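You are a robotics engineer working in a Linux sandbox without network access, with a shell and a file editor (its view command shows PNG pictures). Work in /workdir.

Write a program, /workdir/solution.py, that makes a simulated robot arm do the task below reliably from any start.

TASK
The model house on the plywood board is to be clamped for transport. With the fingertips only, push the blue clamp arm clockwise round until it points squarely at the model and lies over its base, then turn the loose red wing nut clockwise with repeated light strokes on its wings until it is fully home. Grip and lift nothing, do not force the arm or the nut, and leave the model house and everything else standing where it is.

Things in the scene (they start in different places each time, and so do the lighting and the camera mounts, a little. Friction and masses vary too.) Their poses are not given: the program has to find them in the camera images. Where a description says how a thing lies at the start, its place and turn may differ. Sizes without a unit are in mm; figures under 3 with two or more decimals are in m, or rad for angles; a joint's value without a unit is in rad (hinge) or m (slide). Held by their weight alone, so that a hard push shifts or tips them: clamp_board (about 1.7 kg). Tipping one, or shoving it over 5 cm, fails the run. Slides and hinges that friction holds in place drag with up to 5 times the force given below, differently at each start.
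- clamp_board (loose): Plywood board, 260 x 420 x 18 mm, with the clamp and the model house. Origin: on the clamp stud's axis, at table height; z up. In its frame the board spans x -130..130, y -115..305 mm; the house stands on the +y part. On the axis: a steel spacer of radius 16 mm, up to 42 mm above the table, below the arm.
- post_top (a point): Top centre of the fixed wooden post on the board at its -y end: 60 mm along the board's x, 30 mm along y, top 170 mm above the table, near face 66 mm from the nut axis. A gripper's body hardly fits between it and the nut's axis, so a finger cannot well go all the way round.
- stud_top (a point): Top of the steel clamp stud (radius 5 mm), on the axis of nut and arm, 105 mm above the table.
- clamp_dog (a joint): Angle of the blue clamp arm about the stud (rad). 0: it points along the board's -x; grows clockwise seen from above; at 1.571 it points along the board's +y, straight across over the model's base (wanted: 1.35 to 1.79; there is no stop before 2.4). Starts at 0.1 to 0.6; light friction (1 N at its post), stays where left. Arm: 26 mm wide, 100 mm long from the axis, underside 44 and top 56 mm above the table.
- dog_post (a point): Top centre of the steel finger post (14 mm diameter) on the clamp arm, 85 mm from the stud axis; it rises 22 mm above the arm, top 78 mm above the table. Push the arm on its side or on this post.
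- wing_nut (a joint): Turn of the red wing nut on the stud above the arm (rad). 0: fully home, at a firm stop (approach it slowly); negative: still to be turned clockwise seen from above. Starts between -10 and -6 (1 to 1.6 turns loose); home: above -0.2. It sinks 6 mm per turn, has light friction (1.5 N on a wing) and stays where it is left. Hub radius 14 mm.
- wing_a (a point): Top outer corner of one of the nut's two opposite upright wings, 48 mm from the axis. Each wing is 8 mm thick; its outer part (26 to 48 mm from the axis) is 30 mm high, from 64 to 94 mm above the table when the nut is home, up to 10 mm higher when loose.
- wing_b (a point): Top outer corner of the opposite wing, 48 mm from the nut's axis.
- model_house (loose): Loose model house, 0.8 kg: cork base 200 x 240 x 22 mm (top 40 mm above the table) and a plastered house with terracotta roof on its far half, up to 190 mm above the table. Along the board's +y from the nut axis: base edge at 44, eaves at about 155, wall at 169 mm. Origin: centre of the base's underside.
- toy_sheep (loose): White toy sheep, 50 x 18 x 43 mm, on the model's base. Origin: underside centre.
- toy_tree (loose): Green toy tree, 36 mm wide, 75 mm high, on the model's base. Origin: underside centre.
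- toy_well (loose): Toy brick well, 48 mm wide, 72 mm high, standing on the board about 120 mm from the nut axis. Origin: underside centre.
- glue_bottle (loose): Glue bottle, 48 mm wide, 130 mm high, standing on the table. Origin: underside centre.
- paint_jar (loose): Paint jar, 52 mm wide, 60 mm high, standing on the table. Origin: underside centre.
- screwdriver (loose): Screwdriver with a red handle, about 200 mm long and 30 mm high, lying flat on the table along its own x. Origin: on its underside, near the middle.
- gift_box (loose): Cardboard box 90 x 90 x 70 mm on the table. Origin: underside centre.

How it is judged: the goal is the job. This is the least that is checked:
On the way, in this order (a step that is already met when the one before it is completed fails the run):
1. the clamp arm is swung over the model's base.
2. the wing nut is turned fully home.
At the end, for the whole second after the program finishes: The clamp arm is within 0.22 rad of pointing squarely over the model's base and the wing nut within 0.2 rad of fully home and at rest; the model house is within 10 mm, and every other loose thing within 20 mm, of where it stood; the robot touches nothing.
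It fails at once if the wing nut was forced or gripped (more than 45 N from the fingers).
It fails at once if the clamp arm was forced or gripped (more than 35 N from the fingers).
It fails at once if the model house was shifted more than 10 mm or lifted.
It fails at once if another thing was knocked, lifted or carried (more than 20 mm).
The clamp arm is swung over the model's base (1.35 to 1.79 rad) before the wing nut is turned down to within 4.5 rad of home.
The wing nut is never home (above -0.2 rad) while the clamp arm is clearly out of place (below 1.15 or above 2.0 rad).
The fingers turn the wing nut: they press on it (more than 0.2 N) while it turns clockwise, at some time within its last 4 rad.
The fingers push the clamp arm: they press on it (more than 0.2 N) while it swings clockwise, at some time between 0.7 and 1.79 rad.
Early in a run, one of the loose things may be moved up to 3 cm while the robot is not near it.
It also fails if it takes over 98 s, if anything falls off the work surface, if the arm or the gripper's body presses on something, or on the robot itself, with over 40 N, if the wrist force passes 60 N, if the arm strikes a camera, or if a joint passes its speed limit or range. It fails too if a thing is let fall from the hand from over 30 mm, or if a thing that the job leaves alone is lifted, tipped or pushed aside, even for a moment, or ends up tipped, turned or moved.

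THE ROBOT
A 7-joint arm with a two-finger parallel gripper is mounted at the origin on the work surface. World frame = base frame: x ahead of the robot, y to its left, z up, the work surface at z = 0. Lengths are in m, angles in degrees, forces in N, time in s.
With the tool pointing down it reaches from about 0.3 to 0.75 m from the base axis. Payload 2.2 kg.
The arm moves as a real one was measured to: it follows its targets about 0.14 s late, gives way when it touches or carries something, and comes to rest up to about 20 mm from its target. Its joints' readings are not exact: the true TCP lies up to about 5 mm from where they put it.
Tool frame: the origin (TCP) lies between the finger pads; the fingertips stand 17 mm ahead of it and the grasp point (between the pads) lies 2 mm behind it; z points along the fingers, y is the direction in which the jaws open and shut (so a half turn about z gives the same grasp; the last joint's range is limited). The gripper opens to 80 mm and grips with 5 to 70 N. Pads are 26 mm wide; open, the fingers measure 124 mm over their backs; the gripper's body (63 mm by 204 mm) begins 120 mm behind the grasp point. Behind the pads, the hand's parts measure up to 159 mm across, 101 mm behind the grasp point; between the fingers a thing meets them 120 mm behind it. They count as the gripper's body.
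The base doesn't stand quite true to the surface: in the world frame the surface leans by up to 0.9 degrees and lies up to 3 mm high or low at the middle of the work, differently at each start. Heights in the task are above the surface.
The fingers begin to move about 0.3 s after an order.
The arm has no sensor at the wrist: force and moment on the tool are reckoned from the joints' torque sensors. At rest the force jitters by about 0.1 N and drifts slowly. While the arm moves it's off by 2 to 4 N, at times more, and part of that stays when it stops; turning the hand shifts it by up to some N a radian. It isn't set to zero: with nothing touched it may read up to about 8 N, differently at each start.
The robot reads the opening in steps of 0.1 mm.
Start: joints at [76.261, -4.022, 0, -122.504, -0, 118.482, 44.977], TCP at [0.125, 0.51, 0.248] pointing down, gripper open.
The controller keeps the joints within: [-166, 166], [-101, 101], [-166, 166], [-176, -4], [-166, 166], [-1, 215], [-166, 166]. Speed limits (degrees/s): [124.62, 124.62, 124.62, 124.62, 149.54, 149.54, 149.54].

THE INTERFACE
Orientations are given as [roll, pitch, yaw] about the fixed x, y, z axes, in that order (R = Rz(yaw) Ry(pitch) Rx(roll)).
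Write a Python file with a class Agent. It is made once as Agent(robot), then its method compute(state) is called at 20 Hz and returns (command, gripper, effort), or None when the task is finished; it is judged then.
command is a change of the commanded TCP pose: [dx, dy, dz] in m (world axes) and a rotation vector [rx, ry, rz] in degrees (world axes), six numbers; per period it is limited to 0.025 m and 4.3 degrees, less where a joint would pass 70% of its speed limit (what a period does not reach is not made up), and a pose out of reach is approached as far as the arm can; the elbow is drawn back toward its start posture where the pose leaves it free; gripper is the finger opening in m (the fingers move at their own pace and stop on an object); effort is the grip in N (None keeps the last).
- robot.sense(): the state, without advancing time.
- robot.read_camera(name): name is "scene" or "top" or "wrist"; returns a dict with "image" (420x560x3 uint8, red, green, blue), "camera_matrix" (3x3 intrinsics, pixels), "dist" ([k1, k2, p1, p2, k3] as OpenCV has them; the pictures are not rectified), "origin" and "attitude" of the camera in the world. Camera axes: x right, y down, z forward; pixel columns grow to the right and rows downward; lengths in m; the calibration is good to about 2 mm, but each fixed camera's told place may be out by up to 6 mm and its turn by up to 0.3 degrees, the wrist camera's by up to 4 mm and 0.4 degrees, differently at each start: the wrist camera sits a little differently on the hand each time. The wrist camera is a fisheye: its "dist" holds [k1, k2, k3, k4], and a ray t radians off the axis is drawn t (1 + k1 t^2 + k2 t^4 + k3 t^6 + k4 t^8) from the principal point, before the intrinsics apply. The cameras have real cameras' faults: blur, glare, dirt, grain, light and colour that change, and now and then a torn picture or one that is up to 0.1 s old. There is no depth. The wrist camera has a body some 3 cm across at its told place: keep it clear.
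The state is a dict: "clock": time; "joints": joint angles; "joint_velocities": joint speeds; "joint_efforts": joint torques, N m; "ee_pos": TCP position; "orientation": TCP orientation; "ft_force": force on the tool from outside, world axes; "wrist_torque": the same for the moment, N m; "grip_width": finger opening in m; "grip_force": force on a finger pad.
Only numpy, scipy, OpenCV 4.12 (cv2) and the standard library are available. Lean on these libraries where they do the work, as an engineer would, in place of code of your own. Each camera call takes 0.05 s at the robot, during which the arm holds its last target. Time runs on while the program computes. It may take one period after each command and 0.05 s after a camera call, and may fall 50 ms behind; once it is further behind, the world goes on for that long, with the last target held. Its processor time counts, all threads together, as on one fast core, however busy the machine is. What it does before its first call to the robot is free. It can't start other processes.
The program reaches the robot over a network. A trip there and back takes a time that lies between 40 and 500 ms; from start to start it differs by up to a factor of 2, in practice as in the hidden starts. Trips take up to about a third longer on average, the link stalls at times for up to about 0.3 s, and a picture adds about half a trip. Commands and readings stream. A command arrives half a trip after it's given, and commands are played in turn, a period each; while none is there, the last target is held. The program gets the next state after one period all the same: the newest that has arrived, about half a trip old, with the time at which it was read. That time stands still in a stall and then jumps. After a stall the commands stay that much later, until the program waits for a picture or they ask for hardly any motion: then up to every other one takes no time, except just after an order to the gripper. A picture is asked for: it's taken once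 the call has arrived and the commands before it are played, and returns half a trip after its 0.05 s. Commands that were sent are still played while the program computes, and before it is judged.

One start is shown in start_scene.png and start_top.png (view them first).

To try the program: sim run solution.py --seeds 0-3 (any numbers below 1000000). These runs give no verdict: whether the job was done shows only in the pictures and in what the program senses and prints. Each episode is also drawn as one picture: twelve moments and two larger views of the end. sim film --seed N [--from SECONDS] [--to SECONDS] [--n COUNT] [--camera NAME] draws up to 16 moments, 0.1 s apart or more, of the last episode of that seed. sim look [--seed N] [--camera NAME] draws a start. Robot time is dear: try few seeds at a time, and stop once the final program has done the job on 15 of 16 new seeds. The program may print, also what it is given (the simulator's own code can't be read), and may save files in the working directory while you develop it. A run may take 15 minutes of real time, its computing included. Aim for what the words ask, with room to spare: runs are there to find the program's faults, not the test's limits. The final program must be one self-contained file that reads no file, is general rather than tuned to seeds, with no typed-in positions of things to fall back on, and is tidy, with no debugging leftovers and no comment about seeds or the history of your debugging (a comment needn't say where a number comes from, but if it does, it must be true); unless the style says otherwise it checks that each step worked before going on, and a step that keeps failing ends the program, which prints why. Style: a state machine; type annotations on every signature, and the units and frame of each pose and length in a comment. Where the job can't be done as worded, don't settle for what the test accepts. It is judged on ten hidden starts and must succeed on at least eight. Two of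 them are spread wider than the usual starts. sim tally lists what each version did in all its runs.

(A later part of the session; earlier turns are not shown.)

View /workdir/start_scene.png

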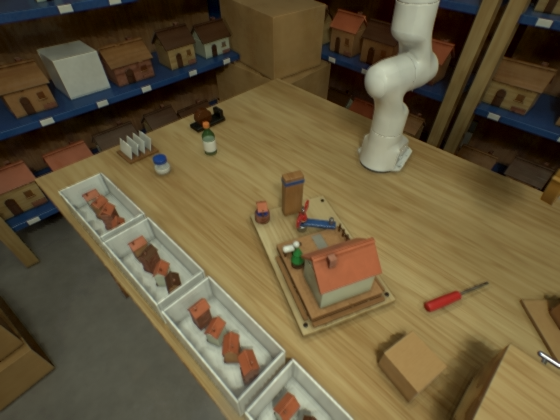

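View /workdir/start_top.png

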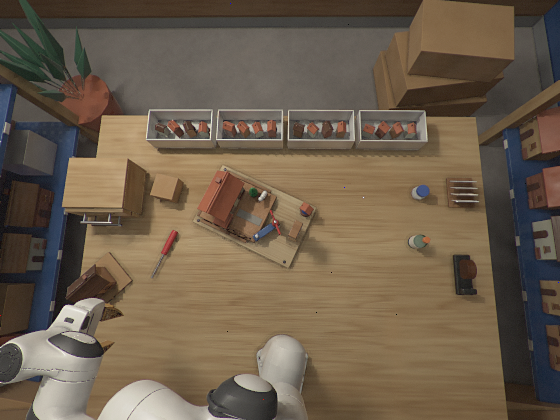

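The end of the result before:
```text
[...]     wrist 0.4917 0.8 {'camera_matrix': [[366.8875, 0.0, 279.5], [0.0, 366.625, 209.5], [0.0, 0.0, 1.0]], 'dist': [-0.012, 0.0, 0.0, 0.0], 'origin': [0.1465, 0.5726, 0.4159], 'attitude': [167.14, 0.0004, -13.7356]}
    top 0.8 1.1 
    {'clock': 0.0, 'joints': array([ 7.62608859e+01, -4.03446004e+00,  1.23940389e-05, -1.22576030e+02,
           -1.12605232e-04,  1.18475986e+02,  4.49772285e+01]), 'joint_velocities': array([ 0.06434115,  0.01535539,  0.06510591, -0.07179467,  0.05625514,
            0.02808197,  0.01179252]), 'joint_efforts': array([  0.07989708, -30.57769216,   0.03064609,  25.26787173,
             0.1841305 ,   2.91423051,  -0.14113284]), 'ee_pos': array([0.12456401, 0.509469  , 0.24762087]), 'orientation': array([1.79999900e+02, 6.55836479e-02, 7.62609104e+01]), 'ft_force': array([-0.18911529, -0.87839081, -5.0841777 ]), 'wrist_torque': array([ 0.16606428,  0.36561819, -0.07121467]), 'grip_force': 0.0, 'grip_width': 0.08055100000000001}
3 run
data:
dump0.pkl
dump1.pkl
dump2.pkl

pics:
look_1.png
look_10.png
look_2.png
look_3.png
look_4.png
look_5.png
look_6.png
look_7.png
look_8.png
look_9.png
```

```bash
cd /workdir; cat > dev/common.py <<'E'
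import numpy as np,cv2,pickle
from scipy.spatial.transform import Rotation as Rot
def proj(cam,P):
    R=Rot.from_euler('xyz',cam['attitude'],degrees=True).as_matrix()
    Q=(np.asarray(P,float).reshape(-1,3)-np.asarray(cam['origin']))@R
    K=np.asarray(cam['camera_matrix'],float);d=np.asarray(cam['dist'],float)
    if len(d)==4: uv=cv2.fisheye.projectPoints(Q[:,None],np.zeros(3),np.zeros(3),K,d)[0]
    else: uv=cv2.projectPoints(Q,np.zeros(3),np.zeros(3),K,d)[0]
    return uv.reshape(-1,2)
E
python3 -c "
import cv2,numpy as np
I=[cv2.imread(f'pics/look_{i}.png')[120:300,170:380] for i in range(1,9)]+[cv2.imread('start_top.png')[120:300,170:380]]
I=[cv2.resize(i,None,fx=3,fy=3,interpolation=cv2.INTER_CUBIC) for i in I]
cv2.imwrite('m.png',np.vstack([np.hstack(I[0:3]),np.hstack(I[3:6]),np.hstack(I[6:9])]))"
```

View /workdir/m.png

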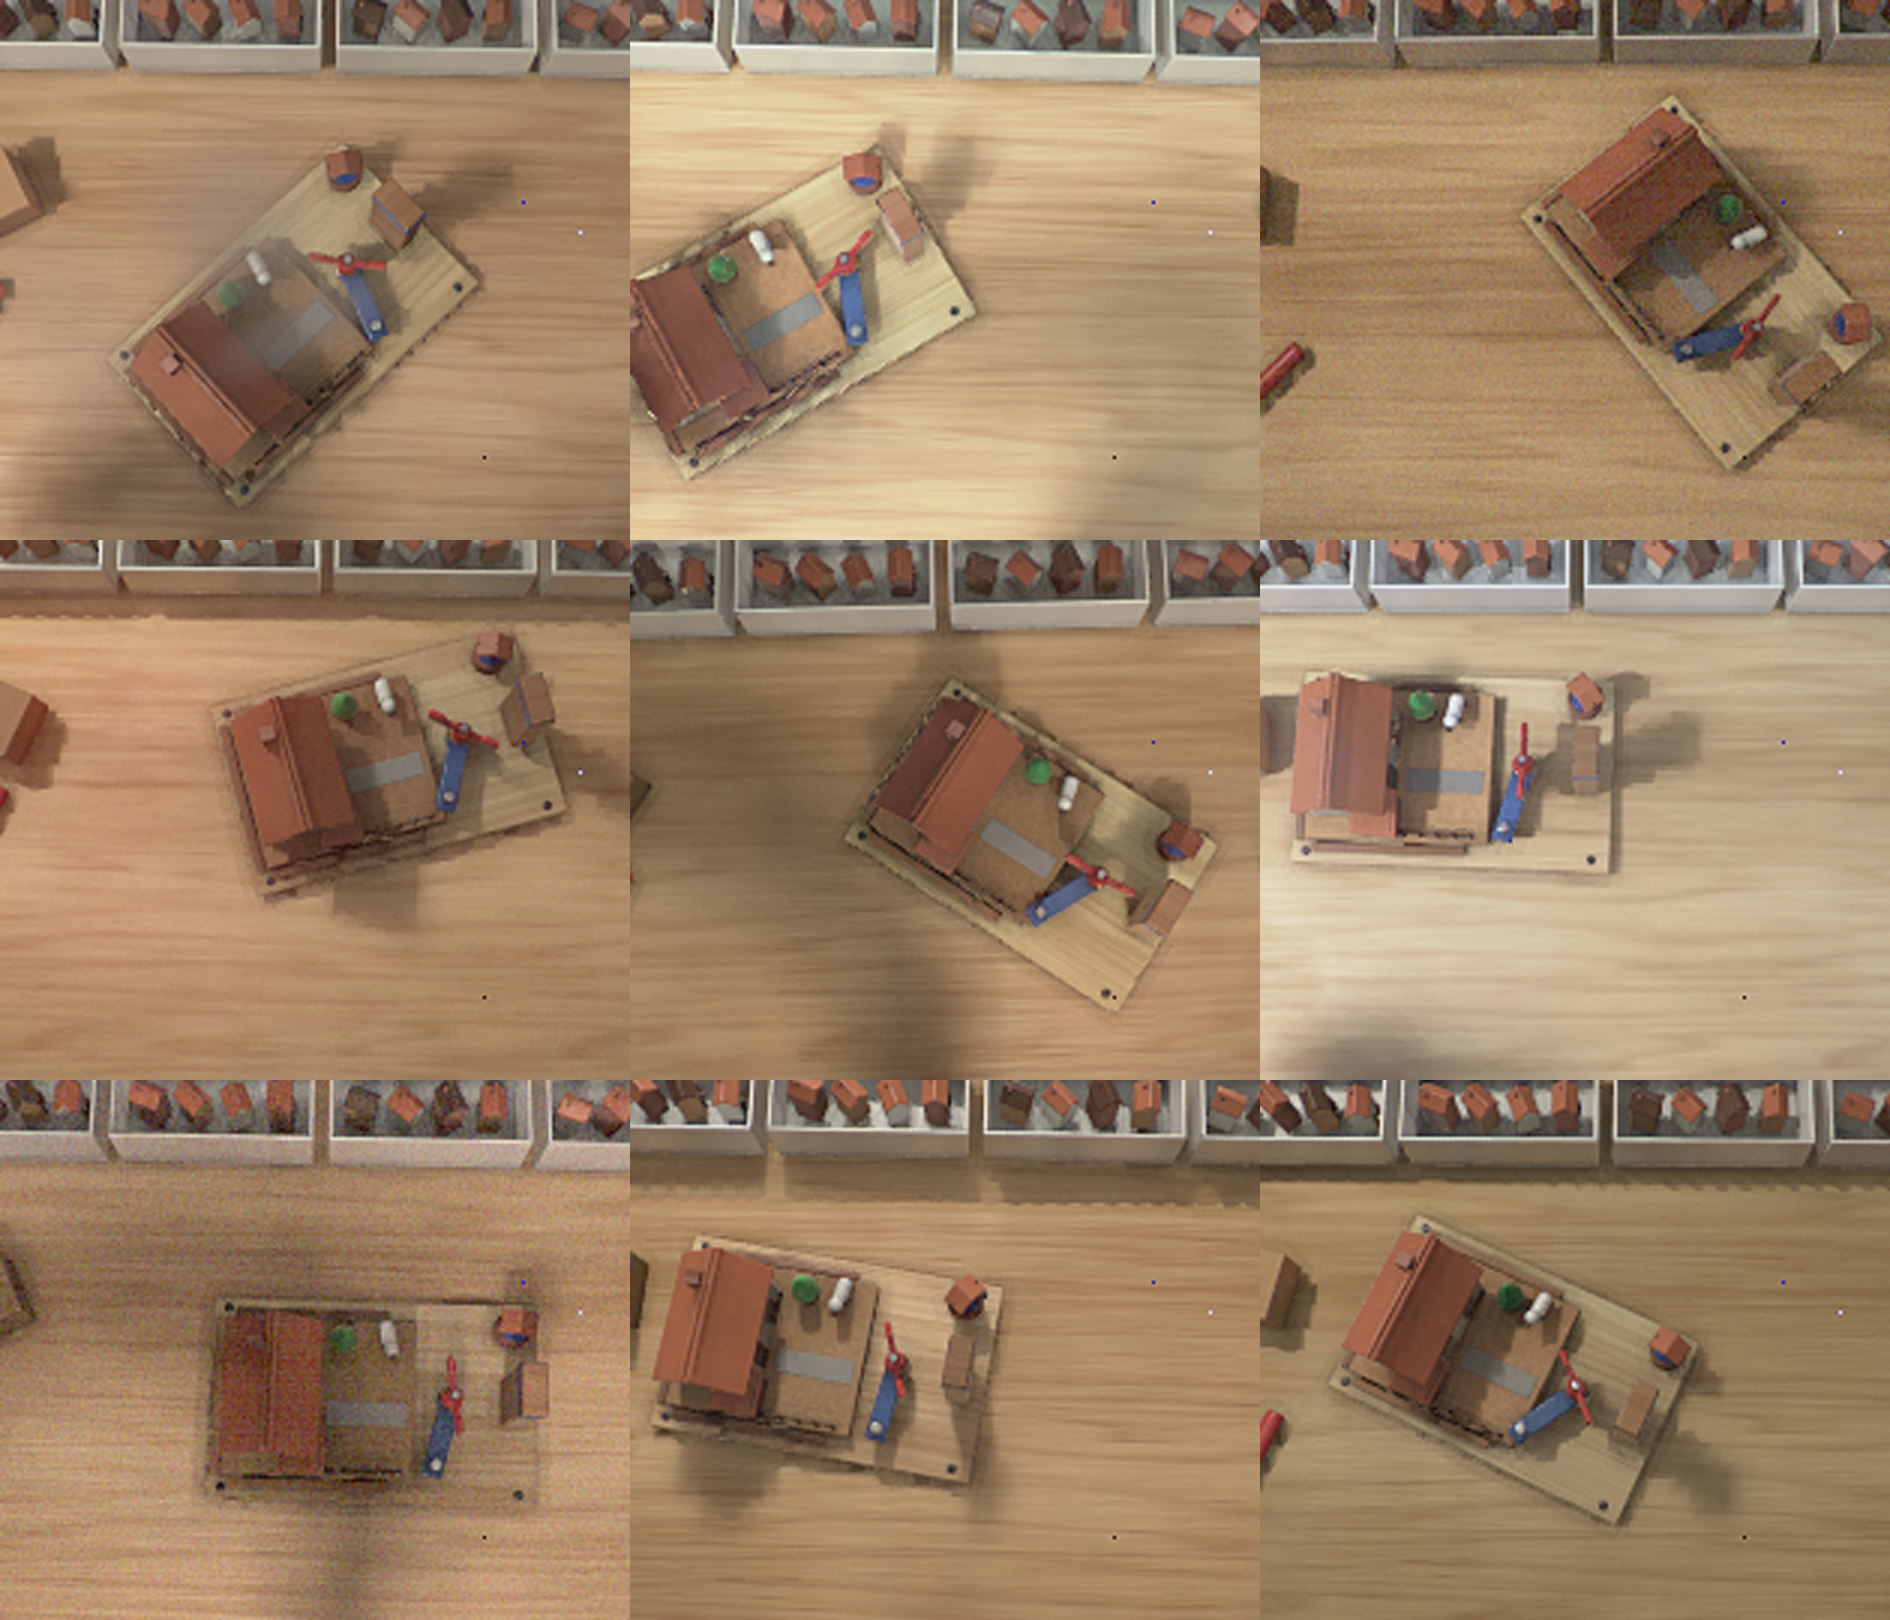

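```bash
cd /workdir; cat > dev/explore.py <<'E'
import pickle,time,numpy as np,os,cv2
from scipy.spatial.transform import Rotation as Rot
def proj(cam,P):
    R=Rot.from_euler('xyz',cam['attitude'],degrees=True).as_matrix()
    Q=(np.asarray(P,float).reshape(-1,3)-np.asarray(cam['origin']))@R
    K=np.asarray(cam['camera_matrix'],float);d=np.asarray(cam['dist'],float)
    return cv2.projectPoints(Q,np.zeros(3),np.zeros(3),K,d)[0].reshape(-1,2)
def coarse(cam):
    xs=np.arange(.3,.78,.003);ys=np.arange(-.3,.3,.003)
    X,Y=np.meshgrid(xs,ys)
    def rect(z):
        uv=proj(cam,np.c_[X.ravel(),Y.ravel(),np.full(X.size,z)]).astype('f4').reshape(*X.shape,2)
        return np.log(cv2.remap(cam['image'],uv[...,0],uv[...,1],1).astype('f4')+10)
    a=rect(.056);blue=a[...,2]-a[...,0];a=rect(.09);red=cv2.GaussianBlur(a[...,0]-a[...,1],(0,0),3)
    u,v=np.meshgrid(np.arange(-40,41)*.003,np.arange(-40,41)*.003);best=(-9,)
    for t in np.radians(np.arange(0,360,6)):
        l=u*np.cos(t)+v*np.sin(t);w=abs(-u*np.sin(t)+v*np.cos(t))
        i=(l>.015)&(l<.1)&(w<.013);o=(l>.015)&(l<.115)&(w<.028)&~i
        s=cv2.filter2D(blue,-1,(i/i.sum()-o/o.sum()).astype('f4'))+red
        k=s.argmax()
        if s.flat[k]>best[0]:best=(s.flat[k],X.flat[k],Y.flat[k],t)
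    return best
class Agent:
    def __init__(s,robot): s.r=robot; s.log=[];s.pics=[];s.g=s.run();s.tag=''
    def pic(s,c): s.pics.append((s.tag,c,s.r.read_camera(c),s.r.sense()))
    def move(s,p,yaw,T):
        p0,y0=s.p.copy(),s.yaw;n=int(T*20)
        for i in range(1,n+1):
            f=i/n;f=f*f*(3-2*f);yield p0+(np.array(p)-p0)*f,y0+(yaw-y0)*f
    def hold(s,T):
        for i in range(int(T*20)): yield s.p,s.yaw
    def run(s):
        s.pic('top');s.pic('scene');_,x,y,t=coarse(s.pics[0][2]);print(x,y,np.degrees(t))
        yaw=np.degrees(t+.35)-180
        ex=np.array([np.cos(np.radians(yaw)),np.sin(np.radians(yaw)),0]);ey=np.array([-ex[1],ex[0],0])
        c=np.array([x,y,0]);Z=np.array([0,0,1.])
        s.tag='go';yield from s.move(c-.05*ex+.27*Z,yaw,3.5);yield from s.hold(1.2);s.pic('wrist');s.pic('top');s.pic('scene')
        s.tag='mid';yield from s.move(c-.05*ex+.2*Z,yaw,1);yield from s.hold(1);s.pic('wrist')
        s.tag='low';yield from s.move(c-.04*ex+.16*Z,yaw,1);yield from s.hold(1);s.pic('wrist');s.pic('scene')
        for T in (3,6):
            s.tag='arc%d'%T
            for i in range(T*20+1):
                a=np.pi*i/(T*20);yield c+.04*(-ex*np.cos(a)+ey*np.sin(a))+.16*Z,yaw
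            yield from s.hold(1);s.pic('wrist')
            s.tag='back';yield from s.move(c-.04*ex+.16*Z,yaw,1.2);yield from s.hold(1)
        for k,d in enumerate((ex,ey,Z)):
            s.tag='ramp%d'%k;p0=s.p.copy()
            yield from s.move(p0+.025*d,yaw,2);yield from s.hold(.6);yield from s.move(p0,yaw,2);yield from s.hold(.6)
        s.pic('wrist')
    def compute(s,st):
        if not s.log: s.p=np.array(st['ee_pos']);s.yaw=st['orientation'][2]
        try: p,yaw=next(s.g)
        except StopIteration:
            pickle.dump((s.log,s.pics),open('/workdir/data/ex%d.pkl'%len([f for f in os.listdir('/workdir/data') if f.startswith('ex')]),'wb'));return None
        d=np.r_[p-s.p,0,0,yaw-s.yaw];s.p=np.array(p);s.yaw=yaw
        s.log.append((s.tag,st,s.p.copy(),yaw))
        return d,0.,10
E
python3 -c "
import sys;sys.path.insert(0,'dev')
from explore import *
for i in range(3): print(coarse(pickle.load(open(f'data/dump{i}.pkl','rb'))[0][1]))"; sim run dev/explore.py --seeds 1-2
```

```text
(np.float32(0.9040909), np.float64(0.5220000000000002), np.float64(-0.02999999999999975), np.float64(3.5604716740684323))
(np.float32(1.1893991), np.float64(0.4380000000000001), np.float64(-0.17699999999999988), np.float64(1.8849555921538759))
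(np.float32(1.1522496), np.float64(0.5250000000000001), np.float64(0.12000000000000038), np.float64(3.246312408709453))
seed 1: ran (45.15 s, 0.07 s of it while the program computed)
  peaks (forces smoothed over 0.04 s; joint_speed as a share of its limit): {'wrist_N': 0.52, 'joint_speed': 0.16}
  printed:
    0.5250000000000001 0.12000000000000038 186.0
seed 2: ran (44.78 s, 0.09 s of it while the program computed)
  peaks (forces smoothed over 0.04 s; joint_speed as a share of its limit): {'wrist_N': 0.64, 'joint_speed': 0.32}
  printed:
    0.4380000000000001 -0.17699999999999988 108.0
seed 1 drawn, picture: /workdir/pics/film_5_1.png
seed 2 drawn, picture: /workdir/pics/film_5_2.png
2 run
```

```bash
cd /workdir; python3 -c "
import pickle,cv2,numpy as np
rows=[]
for i in range(2):
    log,pics=pickle.load(open(f'data/ex{i}.pkl','rb'))
    print([(p[0],p[1]) for p in pics])
    W=[p[2]['image'][...,::-1] for p in pics if p[1]=='wrist']
    rows+= [np.hstack(W[:3]),np.hstack([W[3],W[5],[p[2]['image'][...,::-1] for p in pics if p[1]=='scene'][-1]])]
    for k in range(60,len(log),6):
        t,st,p,y=log[k]
        if i==0 or k<330: print(t,round(st['clock'],2),np.round(p*1e3,1),np.round((st['ee_pos']-p)*1e3,1),np.round(st['orientation']-[180*np.sign(st['orientation'][0]),0,y],2),np.round(st['ft_force'],1),round(st['grip_width'],4))
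cv2.imwrite('m.png',np.vstack(rows))"
```

View /workdir/m.png

```text
[('', 'top'), ('', 'scene'), ('go', 'wrist'), ('go', 'top'), ('go', 'scene'), ('mid', 'wrist'), ('low', 'wrist'), ('low', 'scene'), ('arc3', 'wrist'), ('arc6', 'wrist'), ('ramp2', 'wrist')]
go 3.59 [ 394.4 -108.3  269. ] [-37.   67.6  -1.7] [ 1.52  0.33 13.54] [-2.9 -1.7 -4.8] 0.0004
go 3.89 [ 405.7 -134.2  269.9] [-24.6  38.3  -2.7] [ 0.14 -0.13  8.72] [-4.1 -0.8 -5.2] 0.0004
go 4.19 [ 407.2 -137.6  270. ] [-11.7   7.9  -3.1] [-0.49 -0.11  3.23] [-4.5 -0.  -4.4] 0.0004
go 4.49 [ 407.2 -137.6  270. ] [-7.  -0.8 -3.3] [-0.67  0.08  1.26] [-3.3  0.5 -4.7] 0.0004
go 4.78 [ 407.2 -137.6  270. ] [-6.7  0.5 -2.2] [-0.73 -0.04  0.82] [-3.  -1.2 -5.4] 0.0004
go 5.1 [ 407.2 -137.6  270. ] [-6.9  0.6 -1.8] [-0.84 -0.09  0.21] [-3.2 -1.3 -5.8] 0.0004
mid 6.31 [ 407.2 -137.6  265.7] [-7.   0.3  2.2] [-1.   -0.14 -0.27] [-4.2 -1.2 -4.3] 0.0004
mid 6.62 [ 407.2 -137.6  240.2] [-6.   0.4 27. ] [-0.93 -0.17 -0.26] [-5.3 -1.  -4.7] 0.0004
mid 6.91 [ 407.2 -137.6  210.9] [-2.6 -0.8 39.6] [-0.92 -0.25 -0.24] [-4.9 -1.  -4.5] 0.0004
mid 7.22 [ 407.2 -137.6  200. ] [-2.5 -0.8 17.4] [-1.1  -0.07 -0.21] [-4.1 -1.2 -4.2] 0.0004
mid 7.51 [ 407.2 -137.6  200. ] [-3.1 -0.8  0.3] [-1.25  0.08 -0.22] [-4.5 -1.3 -4.9] 0.0004
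mid 7.82 [ 407.2 -137.6  200. ] [-2.9 -0.9  0.1] [-1.22  0.06 -0.23] [-4.6 -1.5 -4.8] 0.0004
mid 8.11 [ 407.2 -137.6  200. ] [-2.8 -0.9  0.3] [-1.21  0.04 -0.23] [-4.3 -1.6 -4.4] 0.0004
low 8.72 [ 408.1 -138.9  193.8] [-3.8  0.2  6.8] [-1.21  0.02 -0.24] [-4.2 -1.8 -4.9] 0.0004
low 9.02 [ 410.7 -142.2  177. ] [-5.7  3.1 21.6] [-1.06 -0.1  -0.21] [-4.5 -1.6 -3.6] 0.0004
low 9.32 [ 413.  -145.   162.4] [-6.1  3.2 21.6] [-1.   -0.15 -0.2 ] [-4.3 -1.1 -3.4] 0.0004
low 9.62 [ 413.3 -145.5  160. ] [-4.   0.5  7.1] [-1.09 -0.04 -0.19] [-4.3 -0.7 -3.4] 0.0004
low 9.93 [ 413.3 -145.5  160. ] [-3.  -0.7  0.2] [-1.22  0.09 -0.2 ] [-4.3 -1.3 -5.2] 0.0004
low 10.22 [ 413.3 -145.5  160. ] [-2.9 -0.6  0.3] [-1.2   0.08 -0.2 ] [-4.1 -1.4 -5.2] 0.0004
arc3 10.53 [ 413.3 -145.5  160. ] [-2.9 -0.6  0.3] [-1.2   0.08 -0.2 ] [-4.2 -1.5 -5.3] 0.0004
arc3 11.5 [ 424.3 -139.4  160. ] [-13.7  -6.6   0.4] [-1.19  0.07 -0.2 ] [-3.9 -2.5 -5.3] 0.0004
arc3 11.81 [ 436.6 -137.   160. ] [-21.8  -2.8   0.2] [-0.91 -0.08  0.35] [-3.7 -2.2 -4.1] 0.0004
arc3 12.11 [ 449.  -138.5  160. ] [-24.    1.6   0.3] [-0.8  -0.17  0.83] [-5.4 -1.1 -5.9] 0.0004
arc3 12.39 [ 460.3 -143.8  160. ] [-23.1   5.6  -0.1] [-0.75 -0.24  1.  ] [-5.2 -1.4 -4.9] 0.0004
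arc3 12.68 [ 469.5 -152.3  160. ] [-20.2  10.4  -0.5] [-0.71 -0.38  0.98] [-5.1 -1.3 -4.1] 0.0004
arc3 12.99 [ 475.6 -163.3  160. ] [-14.9  14.1  -0.8] [-0.66 -0.58  0.58] [-4.7 -0.  -4.7] 0.0004
arc3 13.29 [ 478.  -175.6  160. ] [-9.  16.7 -1.3] [-0.61 -0.77 -0.09] [-4.   0.3 -4.8] 0.0004
arc3 13.6 [ 476.5 -188.   160. ] [-2.7 17.2 -1.7] [-0.58 -0.91 -0.16] [-3.6  0.3 -5.5] 0.0004
arc3 13.9 [ 471.2 -199.3  160. ] [ 2.7 15.8 -2.1] [-0.57 -0.97 -0.16] [-3.3  0.2 -5. ] 0.0004
arc3 14.19 [ 462.7 -208.5  160. ] [ 7.5 13.3 -2.2] [-0.61 -0.95 -0.16] [-3.3 -0.5 -4.9] 0.0004
arc3 14.5 [ 462.7 -208.5  160. ] [ 2.1  2.4 -2.4] [-0.68 -0.83 -0.18] [-3.3 -0.8 -5.5] 0.0004
arc3 14.81 [ 462.7 -208.5  160. ] [ 0.6 -0.7 -2.5] [-0.7  -0.8  -0.22] [-2.8  0.1 -5.5] 0.0004
arc3 15.1 [ 462.7 -208.5  160. ] [ 0.6 -0.7 -2.5] [-0.7  -0.8  -0.22] [-3.   0.3 -5.5] 0.0004
back 15.71 [ 459.  -203.8  160. ] [ 3.9 -6.2 -2.4] [-0.7  -0.8  -0.27] [-3.1  0.6 -4.4] 0.0004
back 16.01 [ 444.1 -184.8  160. ] [ 18.6 -24.   -2.8] [-0.76 -0.7  -0.14] [-3.8 -1.3 -3.1] 0.0004
back 16.3 [ 426.1 -161.8  160. ] [ 29.5 -34.6  -8.7] [-1.13  0.14  0.75] [-2.7 -1.9 -5. ] 0.0004
back 16.61 [ 414.3 -146.7  160. ] [ 22.2 -27.2  -7.8] [-1.26  0.61  1.2 ] [-3.4 -1.8 -5.1] 0.0004
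back 16.79 [ 413.3 -145.5  160. ] [ 11.9 -16.7  -6.3] [-1.3   0.65  1.19] [-3.  -2.6 -5.8] 0.0004
back 17.21 [ 413.3 -145.5  160. ] [ 0.8 -6.6 -5.2] [-1.34  0.65  1.19] [-3.4 -1.8 -5.9] 0.0004
back 17.51 [ 413.3 -145.5  160. ] [ 0.8 -6.5 -5.2] [-1.35  0.66  1.19] [-3.1 -1.9 -6. ] 0.0004
arc6 17.81 [ 414.2 -144.9  160. ] [-0.1 -7.2 -5.2] [-1.35  0.66  1.18] [-3.2 -1.9 -6. ] 0.0004
arc6 18.11 [ 419.5 -141.5  160. ] [ -5.3 -10.4  -5.2] [-1.35  0.66  1.17] [-3.4 -1.8 -5.7] 0.0004
arc6 18.42 [ 425.3 -139.1  160. ] [-9.2 -9.3 -5.1] [-1.28  0.55  1.14] [-4.8 -1.8 -5.2] 0.0004
arc6 18.72 [ 431.4 -137.6  160. ] [-12.8  -7.1  -4.8] [-1.18  0.36  1.15] [-4.6 -2.6 -5.5] 0.0004
arc6 18.97 [ 437.6 -137.   160. ] [-16.3  -5.6  -3.3] [-1.06  0.15  1.15] [-5.1 -0.9 -5.7] 0.0004
arc6 19.3 [ 443.9 -137.4  160. ] [-18.2  -4.   -0.5] [-0.86 -0.19  1.16] [-4.6 -1.1 -5.5] 0.0004
arc6 19.62 [ 450.  -138.8  160. ] [-19.7  -2.5  -0.3] [-0.81 -0.24  1.14] [-6.5 -1.1 -4.6] 0.0004
arc6 19.92 [ 455.8 -141.2  160. ] [-18.8  -0.8  -0.6] [-0.77 -0.27  1.15] [-4.7 -0.6 -5.9] 0.0004
arc6 20.21 [ 461.2 -144.4  160. ] [-17.8   0.9  -0.8] [-0.72 -0.32  1.15] [-5.5 -0.8 -5.6] 0.0004
arc6 20.51 [ 466.  -148.4  160. ] [-16.3   3.   -0.9] [-0.65 -0.39  1.15] [-5.2 -1.4 -5.7] 0.0004
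arc6 20.81 [ 470.1 -153.2  160. ] [-14.2   5.9  -1.1] [-0.58 -0.46  1.16] [-5.2 -1.4 -5.4] 0.0004
arc6 21.11 [ 473.5 -158.5  160. ] [-11.8   9.   -1.2] [-0.51 -0.53  1.1 ] [-4.6  0.3 -5.1] 0.0004
arc6 21.42 [ 475.9 -164.3  160. ] [-9.6 10.3 -1.4] [-0.42 -0.6   0.76] [-4.2  0.  -5.8] 0.0004
arc6 21.71 [ 477.4 -170.4  160. ] [-7.4 11.9 -1.6] [-0.35 -0.66  0.39] [-4.8 -0.4 -4.7] 0.0004
arc6 22.01 [ 478.  -176.6  160. ] [-4.9 13.3 -1.7] [-0.29 -0.72 -0.03] [-4.  -1.5 -5.3] 0.0004
arc6 22.3 [ 477.6 -182.9  160. ] [-2.7 14.1 -1.9] [-0.25 -0.78 -0.27] [-4.3  0.1 -5.1] 0.0004
arc6 22.61 [ 476.2 -189.   160. ] [-0.8 13.5 -2. ] [-0.24 -0.8  -0.3 ] [-4.3 -1.2 -6.2] 0.0004
arc6 22.9 [ 473.8 -194.8  160. ] [ 0.9 13.3 -2. ] [-0.25 -0.8  -0.3 ] [-3.6  0.3 -4.6] 0.0004
arc6 23.21 [ 470.6 -200.2  160. ] [ 2.5 12.4 -2.1] [-0.27 -0.79 -0.3 ] [-3.6  0.2 -4.6] 0.0004
arc6 23.51 [ 466.6 -205.   160. ] [ 4.2 11.5 -2.1] [-0.28 -0.77 -0.3 ] [-4.2 -0.9 -4.4] 0.0004
arc6 23.82 [ 462.7 -208.5  160. ] [ 5.5  9.3 -2.1] [-0.31 -0.73 -0.3 ] [-3.8 -0.5 -4. ] 0.0004
arc6 24.11 [ 462.7 -208.5  160. ] [ 3.   4.2 -2.2] [-0.35 -0.67 -0.3 ] [-3.1  0.1 -4.6] 0.0004
arc6 24.4 [ 462.7 -208.5  160. ] [ 1.4  1.3 -2.3] [-0.37 -0.63 -0.33] [-3. -1. -5.] 0.0004
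arc6 24.7 [ 462.7 -208.5  160. ] [ 1.4  1.3 -2.3] [-0.37 -0.63 -0.33] [-2.9 -0.8 -4.9] 0.0004
back 25.48 [ 457.1 -201.4  160. ] [ 6.7 -6.4 -2.3] [-0.37 -0.63 -0.36] [-3.  -0.7 -5.6] 0.0004
back 25.77 [ 441.1 -180.9  160. ] [ 21.7 -25.8  -3.3] [-0.47 -0.45 -0.29] [-3.1 -1.6 -3.9] 0.0004
back 26.06 [ 423.5 -158.5  160. ] [ 29.3 -34.9  -9.2] [-0.94  0.42  0.66] [-2.8 -1.8 -5.9] 0.0004
back 26.38 [ 413.6 -145.8  160. ] [ 18.9 -24.4  -7.3] [-1.21  0.68  1.13] [-3.5 -3.3 -5.1] 0.0004
back 26.68 [ 413.3 -145.5  160. ] [ 4.1 -8.4 -5.5] [-1.32  0.68  1.2 ] [-3.1 -2.5 -4.8] 0.0004
back 26.97 [ 413.3 -145.5  160. ] [ 0.8 -6.3 -5.2] [-1.34  0.67  1.2 ] [-3.3 -2.5 -4.3] 0.0004
back 27.27 [ 413.3 -145.5  160. ] [ 0.8 -6.3 -5.2] [-1.34  0.67  1.19] [-3.4 -2.6 -4.4] 0.0004
ramp0 27.57 [ 413.6 -145.8  160. ] [ 0.5 -6.  -5.2] [-1.34  0.67  1.18] [-3.4 -2.7 -4.4] 0.0004
ramp0 27.87 [ 415.3 -148.   160. ] [-1.2 -3.7 -5.2] [-1.34  0.67  1.18] [-3.3 -2.5 -4.3] 0.0004
ramp0 28.18 [ 418.2 -151.7  160. ] [-3.8 -0.1 -5.1] [-1.31  0.63  1.18] [-3.2 -2.2 -4.4] 0.0004
ramp0 28.48 [ 421.6 -156.1  160. ] [-6.6  3.5 -4.9] [-1.21  0.49  1.12] [-2.8 -1.7 -5. ] 0.0004
ramp0 28.77 [ 424.9 -160.3  160. ] [-9.5  5.6 -4.4] [-1.08  0.36  0.86] [-3.4 -1.2 -4.8] 0.0004
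ramp0 29.05 [ 427.5 -163.6  160. ] [-10.2   6.2  -2.1] [-0.87  0.11  0.6 ] [-4.5 -0.8 -5.7] 0.0004
ramp0 29.37 [ 428.7 -165.2  160. ] [-8.9  5.  -0.4] [-0.71 -0.09  0.37] [-5.3 -0.2 -5.4] 0.0004
ramp0 29.68 [ 428.8 -165.2  160. ] [-6.8  3.3 -0.8] [-0.7  -0.05  0.24] [-5.3 -0.8 -4.9] 0.0004
ramp0 29.98 [ 428.8 -165.2  160. ] [-6.2  3.  -1.1] [-0.71 -0.03  0.23] [-5.8 -1.1 -4.8] 0.0004
ramp0 30.27 [ 428.1 -164.3  160. ] [-5.5  2.1 -1.1] [-0.71 -0.03  0.23] [-5.7 -1.2 -4.9] 0.0004
ramp0 30.57 [ 425.9 -161.5  160. ] [-3.3 -0.7 -1.1] [-0.71 -0.03  0.23] [-5.7 -1.2 -4.9] 0.0004
ramp0 30.63 [ 422.8 -157.5  160. ] [-0.2 -4.7 -1. ] [-0.71 -0.03  0.23] [-5.8 -1.2 -4.9] 0.0004
ramp0 31.17 [ 419.3 -153.1  160. ] [ 3.2 -9.1 -1.1] [-0.71 -0.03  0.23] [-5.6 -1.2 -4.9] 0.0004
ramp0 31.48 [ 416.2 -149.2  160. ] [  6.2 -12.9  -1.3] [-0.72 -0.01  0.24] [-5.  -1.1 -4.8] 0.0004
ramp0 31.77 [ 414.  -146.3  160. ] [  6.4 -12.9  -3.6] [-0.89  0.27  0.49] [-3.8 -1.7 -5. ] 0.0004
ramp0 32.07 [ 413.3 -145.5  160. ] [  5.2 -10.5  -6.1] [-1.08  0.54  0.8 ] [-3.6 -1.8 -5.2] 0.0004
ramp0 32.35 [ 413.3 -145.5  160. ] [ 3.5 -8.3 -6.7] [-1.15  0.63  1.  ] [-2.9 -2.1 -5. ] 0.0004
ramp1 32.66 [ 413.4 -145.5  160. ] [ 2.4 -7.3 -6.3] [-1.13  0.59  1.08] [-4.1 -2.8 -5. ] 0.0004
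ramp1 32.97 [ 414.9 -144.3  160. ] [ 0.7 -8.3 -6.3] [-1.13  0.59  1.1 ] [-4.2 -2.5 -4.8] 0.0004
ramp1 33.27 [ 418.2 -141.7  160. ] [-2.2 -9.9 -6.3] [-1.13  0.59  1.09] [-4.8 -3.  -4.7] 0.0004
ramp1 33.58 [ 422.4 -138.4  160. ] [ -5.4 -10.4  -6.3] [-1.14  0.58  1.1 ] [-4.6 -1.9 -5. ] 0.0004
ramp1 33.88 [ 426.8 -135.   160. ] [-8.3 -9.7 -6.3] [-1.18  0.54  1.12] [-4.6 -3.1 -5.2] 0.0004
ramp1 34.17 [ 430.5 -132.1  160. ] [-10.1  -8.6  -6.1] [-1.18  0.44  1.13] [-4.7 -3.  -5.9] 0.0004
ramp1 34.47 [ 432.7 -130.3  160. ] [-9.5 -7.2 -4.7] [-1.1   0.25  1.14] [-3.9 -2.7 -6.1] 0.0004
ramp1 34.76 [ 433.  -130.1  160. ] [-7.9 -5.5 -3.6] [-1.02  0.12  1.15] [-5.2 -2.  -6.3] 0.0004
ramp1 35.07 [ 433.  -130.1  160. ] [-7.2 -4.7 -3.3] [-1.    0.08  1.15] [-5.3 -2.8 -6.1] 0.0004
ramp1 35.37 [ 432.7 -130.3  160. ] [-6.8 -4.2 -3.2] [-1.    0.08  1.15] [-4.8 -2.8 -6.1] 0.0004
ramp1 35.67 [ 430.5 -132.1  160. ] [-4.5 -2.2 -3.2] [-1.    0.08  1.16] [-4.4 -2.8 -6.1] 0.0004
ramp1 35.98 [ 426.8 -135.   160. ] [-0.8  0.7 -3.2] [-1.    0.08  1.16] [-4.2 -2.8 -6.2] 0.0004
ramp1 36.27 [ 422.4 -138.4  160. ] [ 3.4  3.5 -3.2] [-0.99  0.08  1.08] [-4.3 -1.7 -5.8] 0.0004
ramp1 36.57 [ 418.2 -141.7  160. ] [ 6.7  3.8 -3.2] [-0.92  0.12  0.65] [-4.3 -1.5 -5.5] 0.0004
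ramp1 36.87 [ 414.9 -144.3  160. ] [ 8.5  3.5 -3.7] [-0.89  0.21  0.2 ] [-2.7 -0.3 -5.3] 0.0004
ramp1 37.16 [ 413.4 -145.5  160. ] [ 7.5  2.8 -5.2] [-0.95  0.42 -0.16] [-2.6 -0.2 -5. ] 0.0004
ramp1 37.47 [ 413.3 -145.5  160. ] [ 5.8  1.6 -6.1] [-0.99  0.56 -0.32] [-2.9  0.6 -4.6] 0.0004
ramp1 37.59 [ 413.3 -145.5  160. ] [ 5.5  1.3 -6.3] [-1.    0.58 -0.33] [-3.  -0.4 -3.8] 0.0004
ramp2 38.08 [ 413.3 -145.5  161.1] [ 5.4  1.1 -7.4] [-1.    0.58 -0.33] [-2.5 -0.4 -3.9] 0.0004
ramp2 38.37 [ 413.3 -145.5  164.6] [  5.4   0.9 -10.8] [-0.99  0.56 -0.33] [-3.1 -0.5 -4.4] 0.0004
ramp2 38.67 [ 413.3 -145.5  169.7] [  6.3   0.5 -13.5] [-0.82  0.31 -0.34] [-3.5 -0.3 -5.9] 0.0004
ramp2 38.98 [ 413.3 -145.5  175.3] [  7.    0.1 -15. ] [-0.6  -0.01 -0.34] [-3.6 -0.1 -6.2] 0.0004
ramp2 39.27 [ 413.3 -145.5  180.4] [  5.7   0.5 -15.3] [-0.57 -0.06 -0.34] [-4.2 -1.6 -6.9] 0.0004
ramp2 39.57 [ 413.3 -145.5  183.9] [  4.4   0.9 -14.2] [-0.55 -0.1  -0.35] [-3.7 -2.  -7.1] 0.0004
ramp2 39.88 [ 413.3 -145.5  185. ] [  3.4   1.1 -11.6] [-0.53 -0.14 -0.35] [-4.  -0.4 -7.2] 0.0004
ramp2 40.17 [ 413.3 -145.5  185. ] [ 3.4  1.1 -9.9] [-0.51 -0.16 -0.35] [-3.9 -1.9 -6.7] 0.0004
ramp2 40.47 [ 413.3 -145.5  185. ] [ 3.3  1.  -9.8] [-0.52 -0.15 -0.35] [-3.8 -1.9 -6.9] 0.0004
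ramp2 40.77 [ 413.3 -145.5  183. ] [ 3.3  1.  -7.9] [-0.52 -0.15 -0.35] [-4.  -1.7 -6.9] 0.0004
ramp2 41.07 [ 413.3 -145.5  178.8] [ 3.3  0.9 -3.7] [-0.52 -0.15 -0.35] [-3.9 -1.7 -6.9] 0.0004
ramp2 41.37 [ 413.3 -145.5  173.4] [3.3 0.9 1.7] [-0.52 -0.15 -0.35] [-3.9 -1.6 -6.9] 0.0004
ramp2 41.67 [ 413.3 -145.5  167.9] [2.4 1.2 6.4] [-0.58 -0.06 -0.34] [-3.9 -1.3 -6. ] 0.0004
ramp2 41.98 [ 413.3 -145.5  163.2] [-1.   2.3  7.6] [-0.79  0.26 -0.34] [-4.  -0.8 -4.9] 0.0004
ramp2 42.27 [ 413.3 -145.5  160.4] [-1.7  2.6  6.3] [-0.77  0.25 -0.34] [-3.7 -1.9 -3.3] 0.0004
ramp2 42.58 [ 413.3 -145.5  160. ] [-1.7  2.6  2.8] [-0.79  0.28 -0.34] [-3.3 -1.5 -2.6] 0.0004
ramp2 42.86 [ 413.3 -145.5  160. ] [-1.6  2.5  1.7] [-0.8   0.29 -0.34] [-4.  -1.7 -3.4] 0.0004
[('', 'top'), ('', 'scene'), ('go', 'wrist'), ('go', 'top'), ('go', 'scene'), ('mid', 'wrist'), ('low', 'wrist'), ('low', 'scene'), ('arc3', 'wrist'), ('arc6', 'wrist'), ('ramp2', 'wrist')]
go 3.65 [464.  116.7 269. ] [-43.6  45.5  -3.6] [ 1.04 -1.04  4.67] [-5.2 -3.7 -1.5] 0.0004
go 3.94 [478.2 100.2 269.9] [-28.4  27.4  -3.5] [ 0.27 -0.93  2.81] [-4.6 -4.  -1.4] 0.0004
go 4.24 [480.1  98.  270. ] [-9.   4.8 -3.6] [-0.61 -0.66  0.54] [-4.7 -3.4 -1.6] 0.0004
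go 4.54 [480.1  98.  270. ] [-1.6 -3.9 -3.5] [-0.94 -0.48 -0.32] [-5.2 -4.5 -2.3] 0.0004
go 4.84 [480.1  98.  270. ] [-1.9 -2.6 -3. ] [-1.01 -0.45 -0.32] [-4.7 -4.2 -1.2] 0.0004
go 5.12 [480.1  98.  270. ] [-1.9 -3.  -2.9] [-1.03 -0.44 -0.33] [-4.6 -4.2 -0.9] 0.0004
mid 6.52 [480.1  98.  265.7] [-2.  -3.4  1.1] [-1.09 -0.36 -0.35] [-5.2 -4.2 -0.4] 0.0004
mid 6.8 [480.1  98.  240.2] [-2.1 -3.2 26.2] [-1.07 -0.31 -0.34] [-4.5 -4.1 -0.4] 0.0004
mid 7.12 [480.1  98.  210.9] [-2.  -3.3 42. ] [-0.95  0.49 -0.33] [-5.  -4.2  0.8] 0.0004
mid 7.41 [480.1  98.  200. ] [-1.1 -3.2 21.5] [-0.96  0.8  -0.3 ] [-5.  -4.2  0.2] 0.0004
mid 7.7 [480.1  98.  200. ] [-1.5 -3.5  1.2] [-0.95  1.   -0.3 ] [-3.7 -4.3 -0.3] 0.0004
mid 8.02 [480.1  98.  200. ] [-1.3 -3.5 -0.2] [-0.95  0.98 -0.32] [-3.4 -4.9  0.6] 0.0004
mid 8.32 [480.1  98.  200. ] [-1.3 -3.5 -0.1] [-0.95  0.97 -0.32] [-3.6 -4.9  0.7] 0.0004
low 9.0 [481.5  98.7 193.8] [-2.6 -4.3  6.3] [-0.95  0.96 -0.32] [-4.1 -4.6  0.8] 0.0004
low 9.31 [485.2 100.6 177. ] [-5.9 -5.6 22.2] [-0.94  0.81 -0.31] [-4.7 -3.7  0.1] 0.0004
low 9.6 [488.5 102.2 162.4] [-6.8 -5.6 23.9] [-0.95  0.68 -0.28] [-4.4 -4.   0.1] 0.0004
low 9.89 [489.1 102.4 160. ] [-3.5 -4.1  8.3] [-0.95  0.83 -0.27] [-5.2 -4.1 -1.2] 0.0004
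low 10.21 [489.1 102.4 160. ] [-1.8 -3.5 -0.1] [-0.94  0.98 -0.28] [-3.3 -4.8  0. ] 0.0004
low 10.51 [489.1 102.4 160. ] [-1.6 -3.6 -0.1] [-0.94  0.95 -0.28] [-3.4 -4.6  0.4] 0.0004
arc3 10.79 [489.1 102.4 160. ] [-1.6 -3.6 -0.1] [-0.94  0.95 -0.28] [-3.4 -4.8  0.3] 0.0004
arc3 11.82 [485.4 114.4 160. ] [  2.  -15.5  -0.1] [-0.94  0.95 -0.28] [-3.4 -5.3  0.2] 0.0004
arc3 12.12 [485.6 126.9 160. ] [  0.4 -21.2  -0.1] [-0.81  0.92  0.32] [-3.8 -5.6 -1.4] 0.0004
arc3 12.43 [489.7 138.7 160. ] [ -6.  -22.1  -0. ] [-0.68  0.85  1.13] [-4.2 -5.6 -0.3] 0.0004
arc3 12.72 [497.2 148.7 160. ] [-14.7 -22.6  -0. ] [-0.74  0.67  1.16] [-4.8 -5.9 -0.9] 0.0004
arc3 13.03 [507.4 155.9 160. ] [-19.2 -19.9   0.2] [-0.81  0.43  1.14] [-4.9 -6.  -0.6] 0.0004
arc3 13.32 [519.4 159.6 160. ] [-20.8 -15.2  -0.4] [-0.85  0.15  1.15] [-4.5 -4.8 -1.5] 0.0004
arc3 13.61 [531.9 159.4 160. ] [-21.1  -9.9  -0.9] [-0.91 -0.18  1.14] [-5.6 -4.8 -1.7] 0.0004
arc3 13.93 [543.7 155.3 160. ] [-19.1  -1.7  -1.4] [-0.95 -0.46  1.14] [-5.7 -4.6 -2.5] 0.0004
arc3 14.22 [553.7 147.8 160. ] [-18.1   6.9  -1.5] [-0.97 -0.44  0.93] [-4.8 -3.8 -1.2] 0.0004
arc3 14.53 [560.9 137.6 160. ] [-14.4  11.4  -1.7] [-1.03 -0.4   0.07] [-5.6 -3.4 -1.8] 0.0004
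arc3 14.83 [560.9 137.6 160. ] [-5.5  1.8 -1.9] [-1.1  -0.34 -0.25] [-4.7 -2.5 -1.5] 0.0004
arc3 15.13 [560.9 137.6 160. ] [-2.4 -2.7 -2.2] [-1.11 -0.3  -0.32] [-5.2 -4.6 -1.1] 0.0004
arc3 15.43 [560.9 137.6 160. ] [-2.4 -2.7 -2.2] [-1.11 -0.29 -0.32] [-4.9 -4.6 -1.5] 0.0004
back 16.09 [555.6 135.  160. ] [ 2.9 -0.1 -2.2] [-1.11 -0.29 -0.32] [-5.4 -4.7 -1.8] 0.0004
back 16.41 [533.9 124.4 160. ] [24.3 10.4 -2.3] [-1.1  -0.23 -0.31] [-5.2 -4.8 -1.5] 0.0004
back 16.7 [507.7 111.5 160. ] [43.1 18.  -7.4] [-0.93  0.57 -0.28] [-3.4 -4.2 -1. ] 0.0004
back 17.01 [490.5 103.1 160. ] [34.9 13.9 -7.8] [-0.67  1.47 -0.29] [-2.8 -4.1 -1.4] 0.0004
back 17.31 [489.1 102.4 160. ] [12.4  4.  -5.7] [-0.59  1.45 -0.3 ] [-2.6 -4.4 -2.6] 0.0004
back 17.61 [489.1 102.4 160. ] [ 3.4  0.7 -5.1] [-0.58  1.33 -0.3 ] [-3.2 -3.8 -1.4] 0.0004
back 17.91 [489.1 102.4 160. ] [ 3.3  0.7 -5.3] [-0.58  1.3  -0.31] [-3.2 -3.3 -1.4] 0.0004
arc6 18.2 [488.6 103.4 160. ] [ 3.8 -0.5 -5.3] [-0.58  1.3  -0.31] [-3.3 -3.8 -1.2] 0.0004
arc6 18.5 [486.5 109.3 160. ] [ 6.  -6.6 -5.3] [-0.58  1.3  -0.32] [-3.9 -4.  -1. ] 0.0004
arc6 18.8 [485.3 115.4 160. ] [  6.7 -11.9  -5.7] [-0.58  1.33 -0.21] [-2.7 -4.8 -1.7] 0.0004
arc6 19.09 [485.  121.7 160. ] [  5.7 -13.3  -5.9] [-0.58  1.34  0.36] [-3.3 -6.5 -1.6] 0.0004
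arc6 19.4 [485.8 127.9 160. ] [  4.  -14.7  -5.8] [-0.58  1.3   0.91] [-2.7 -6.4 -1.9] 0.0004
```

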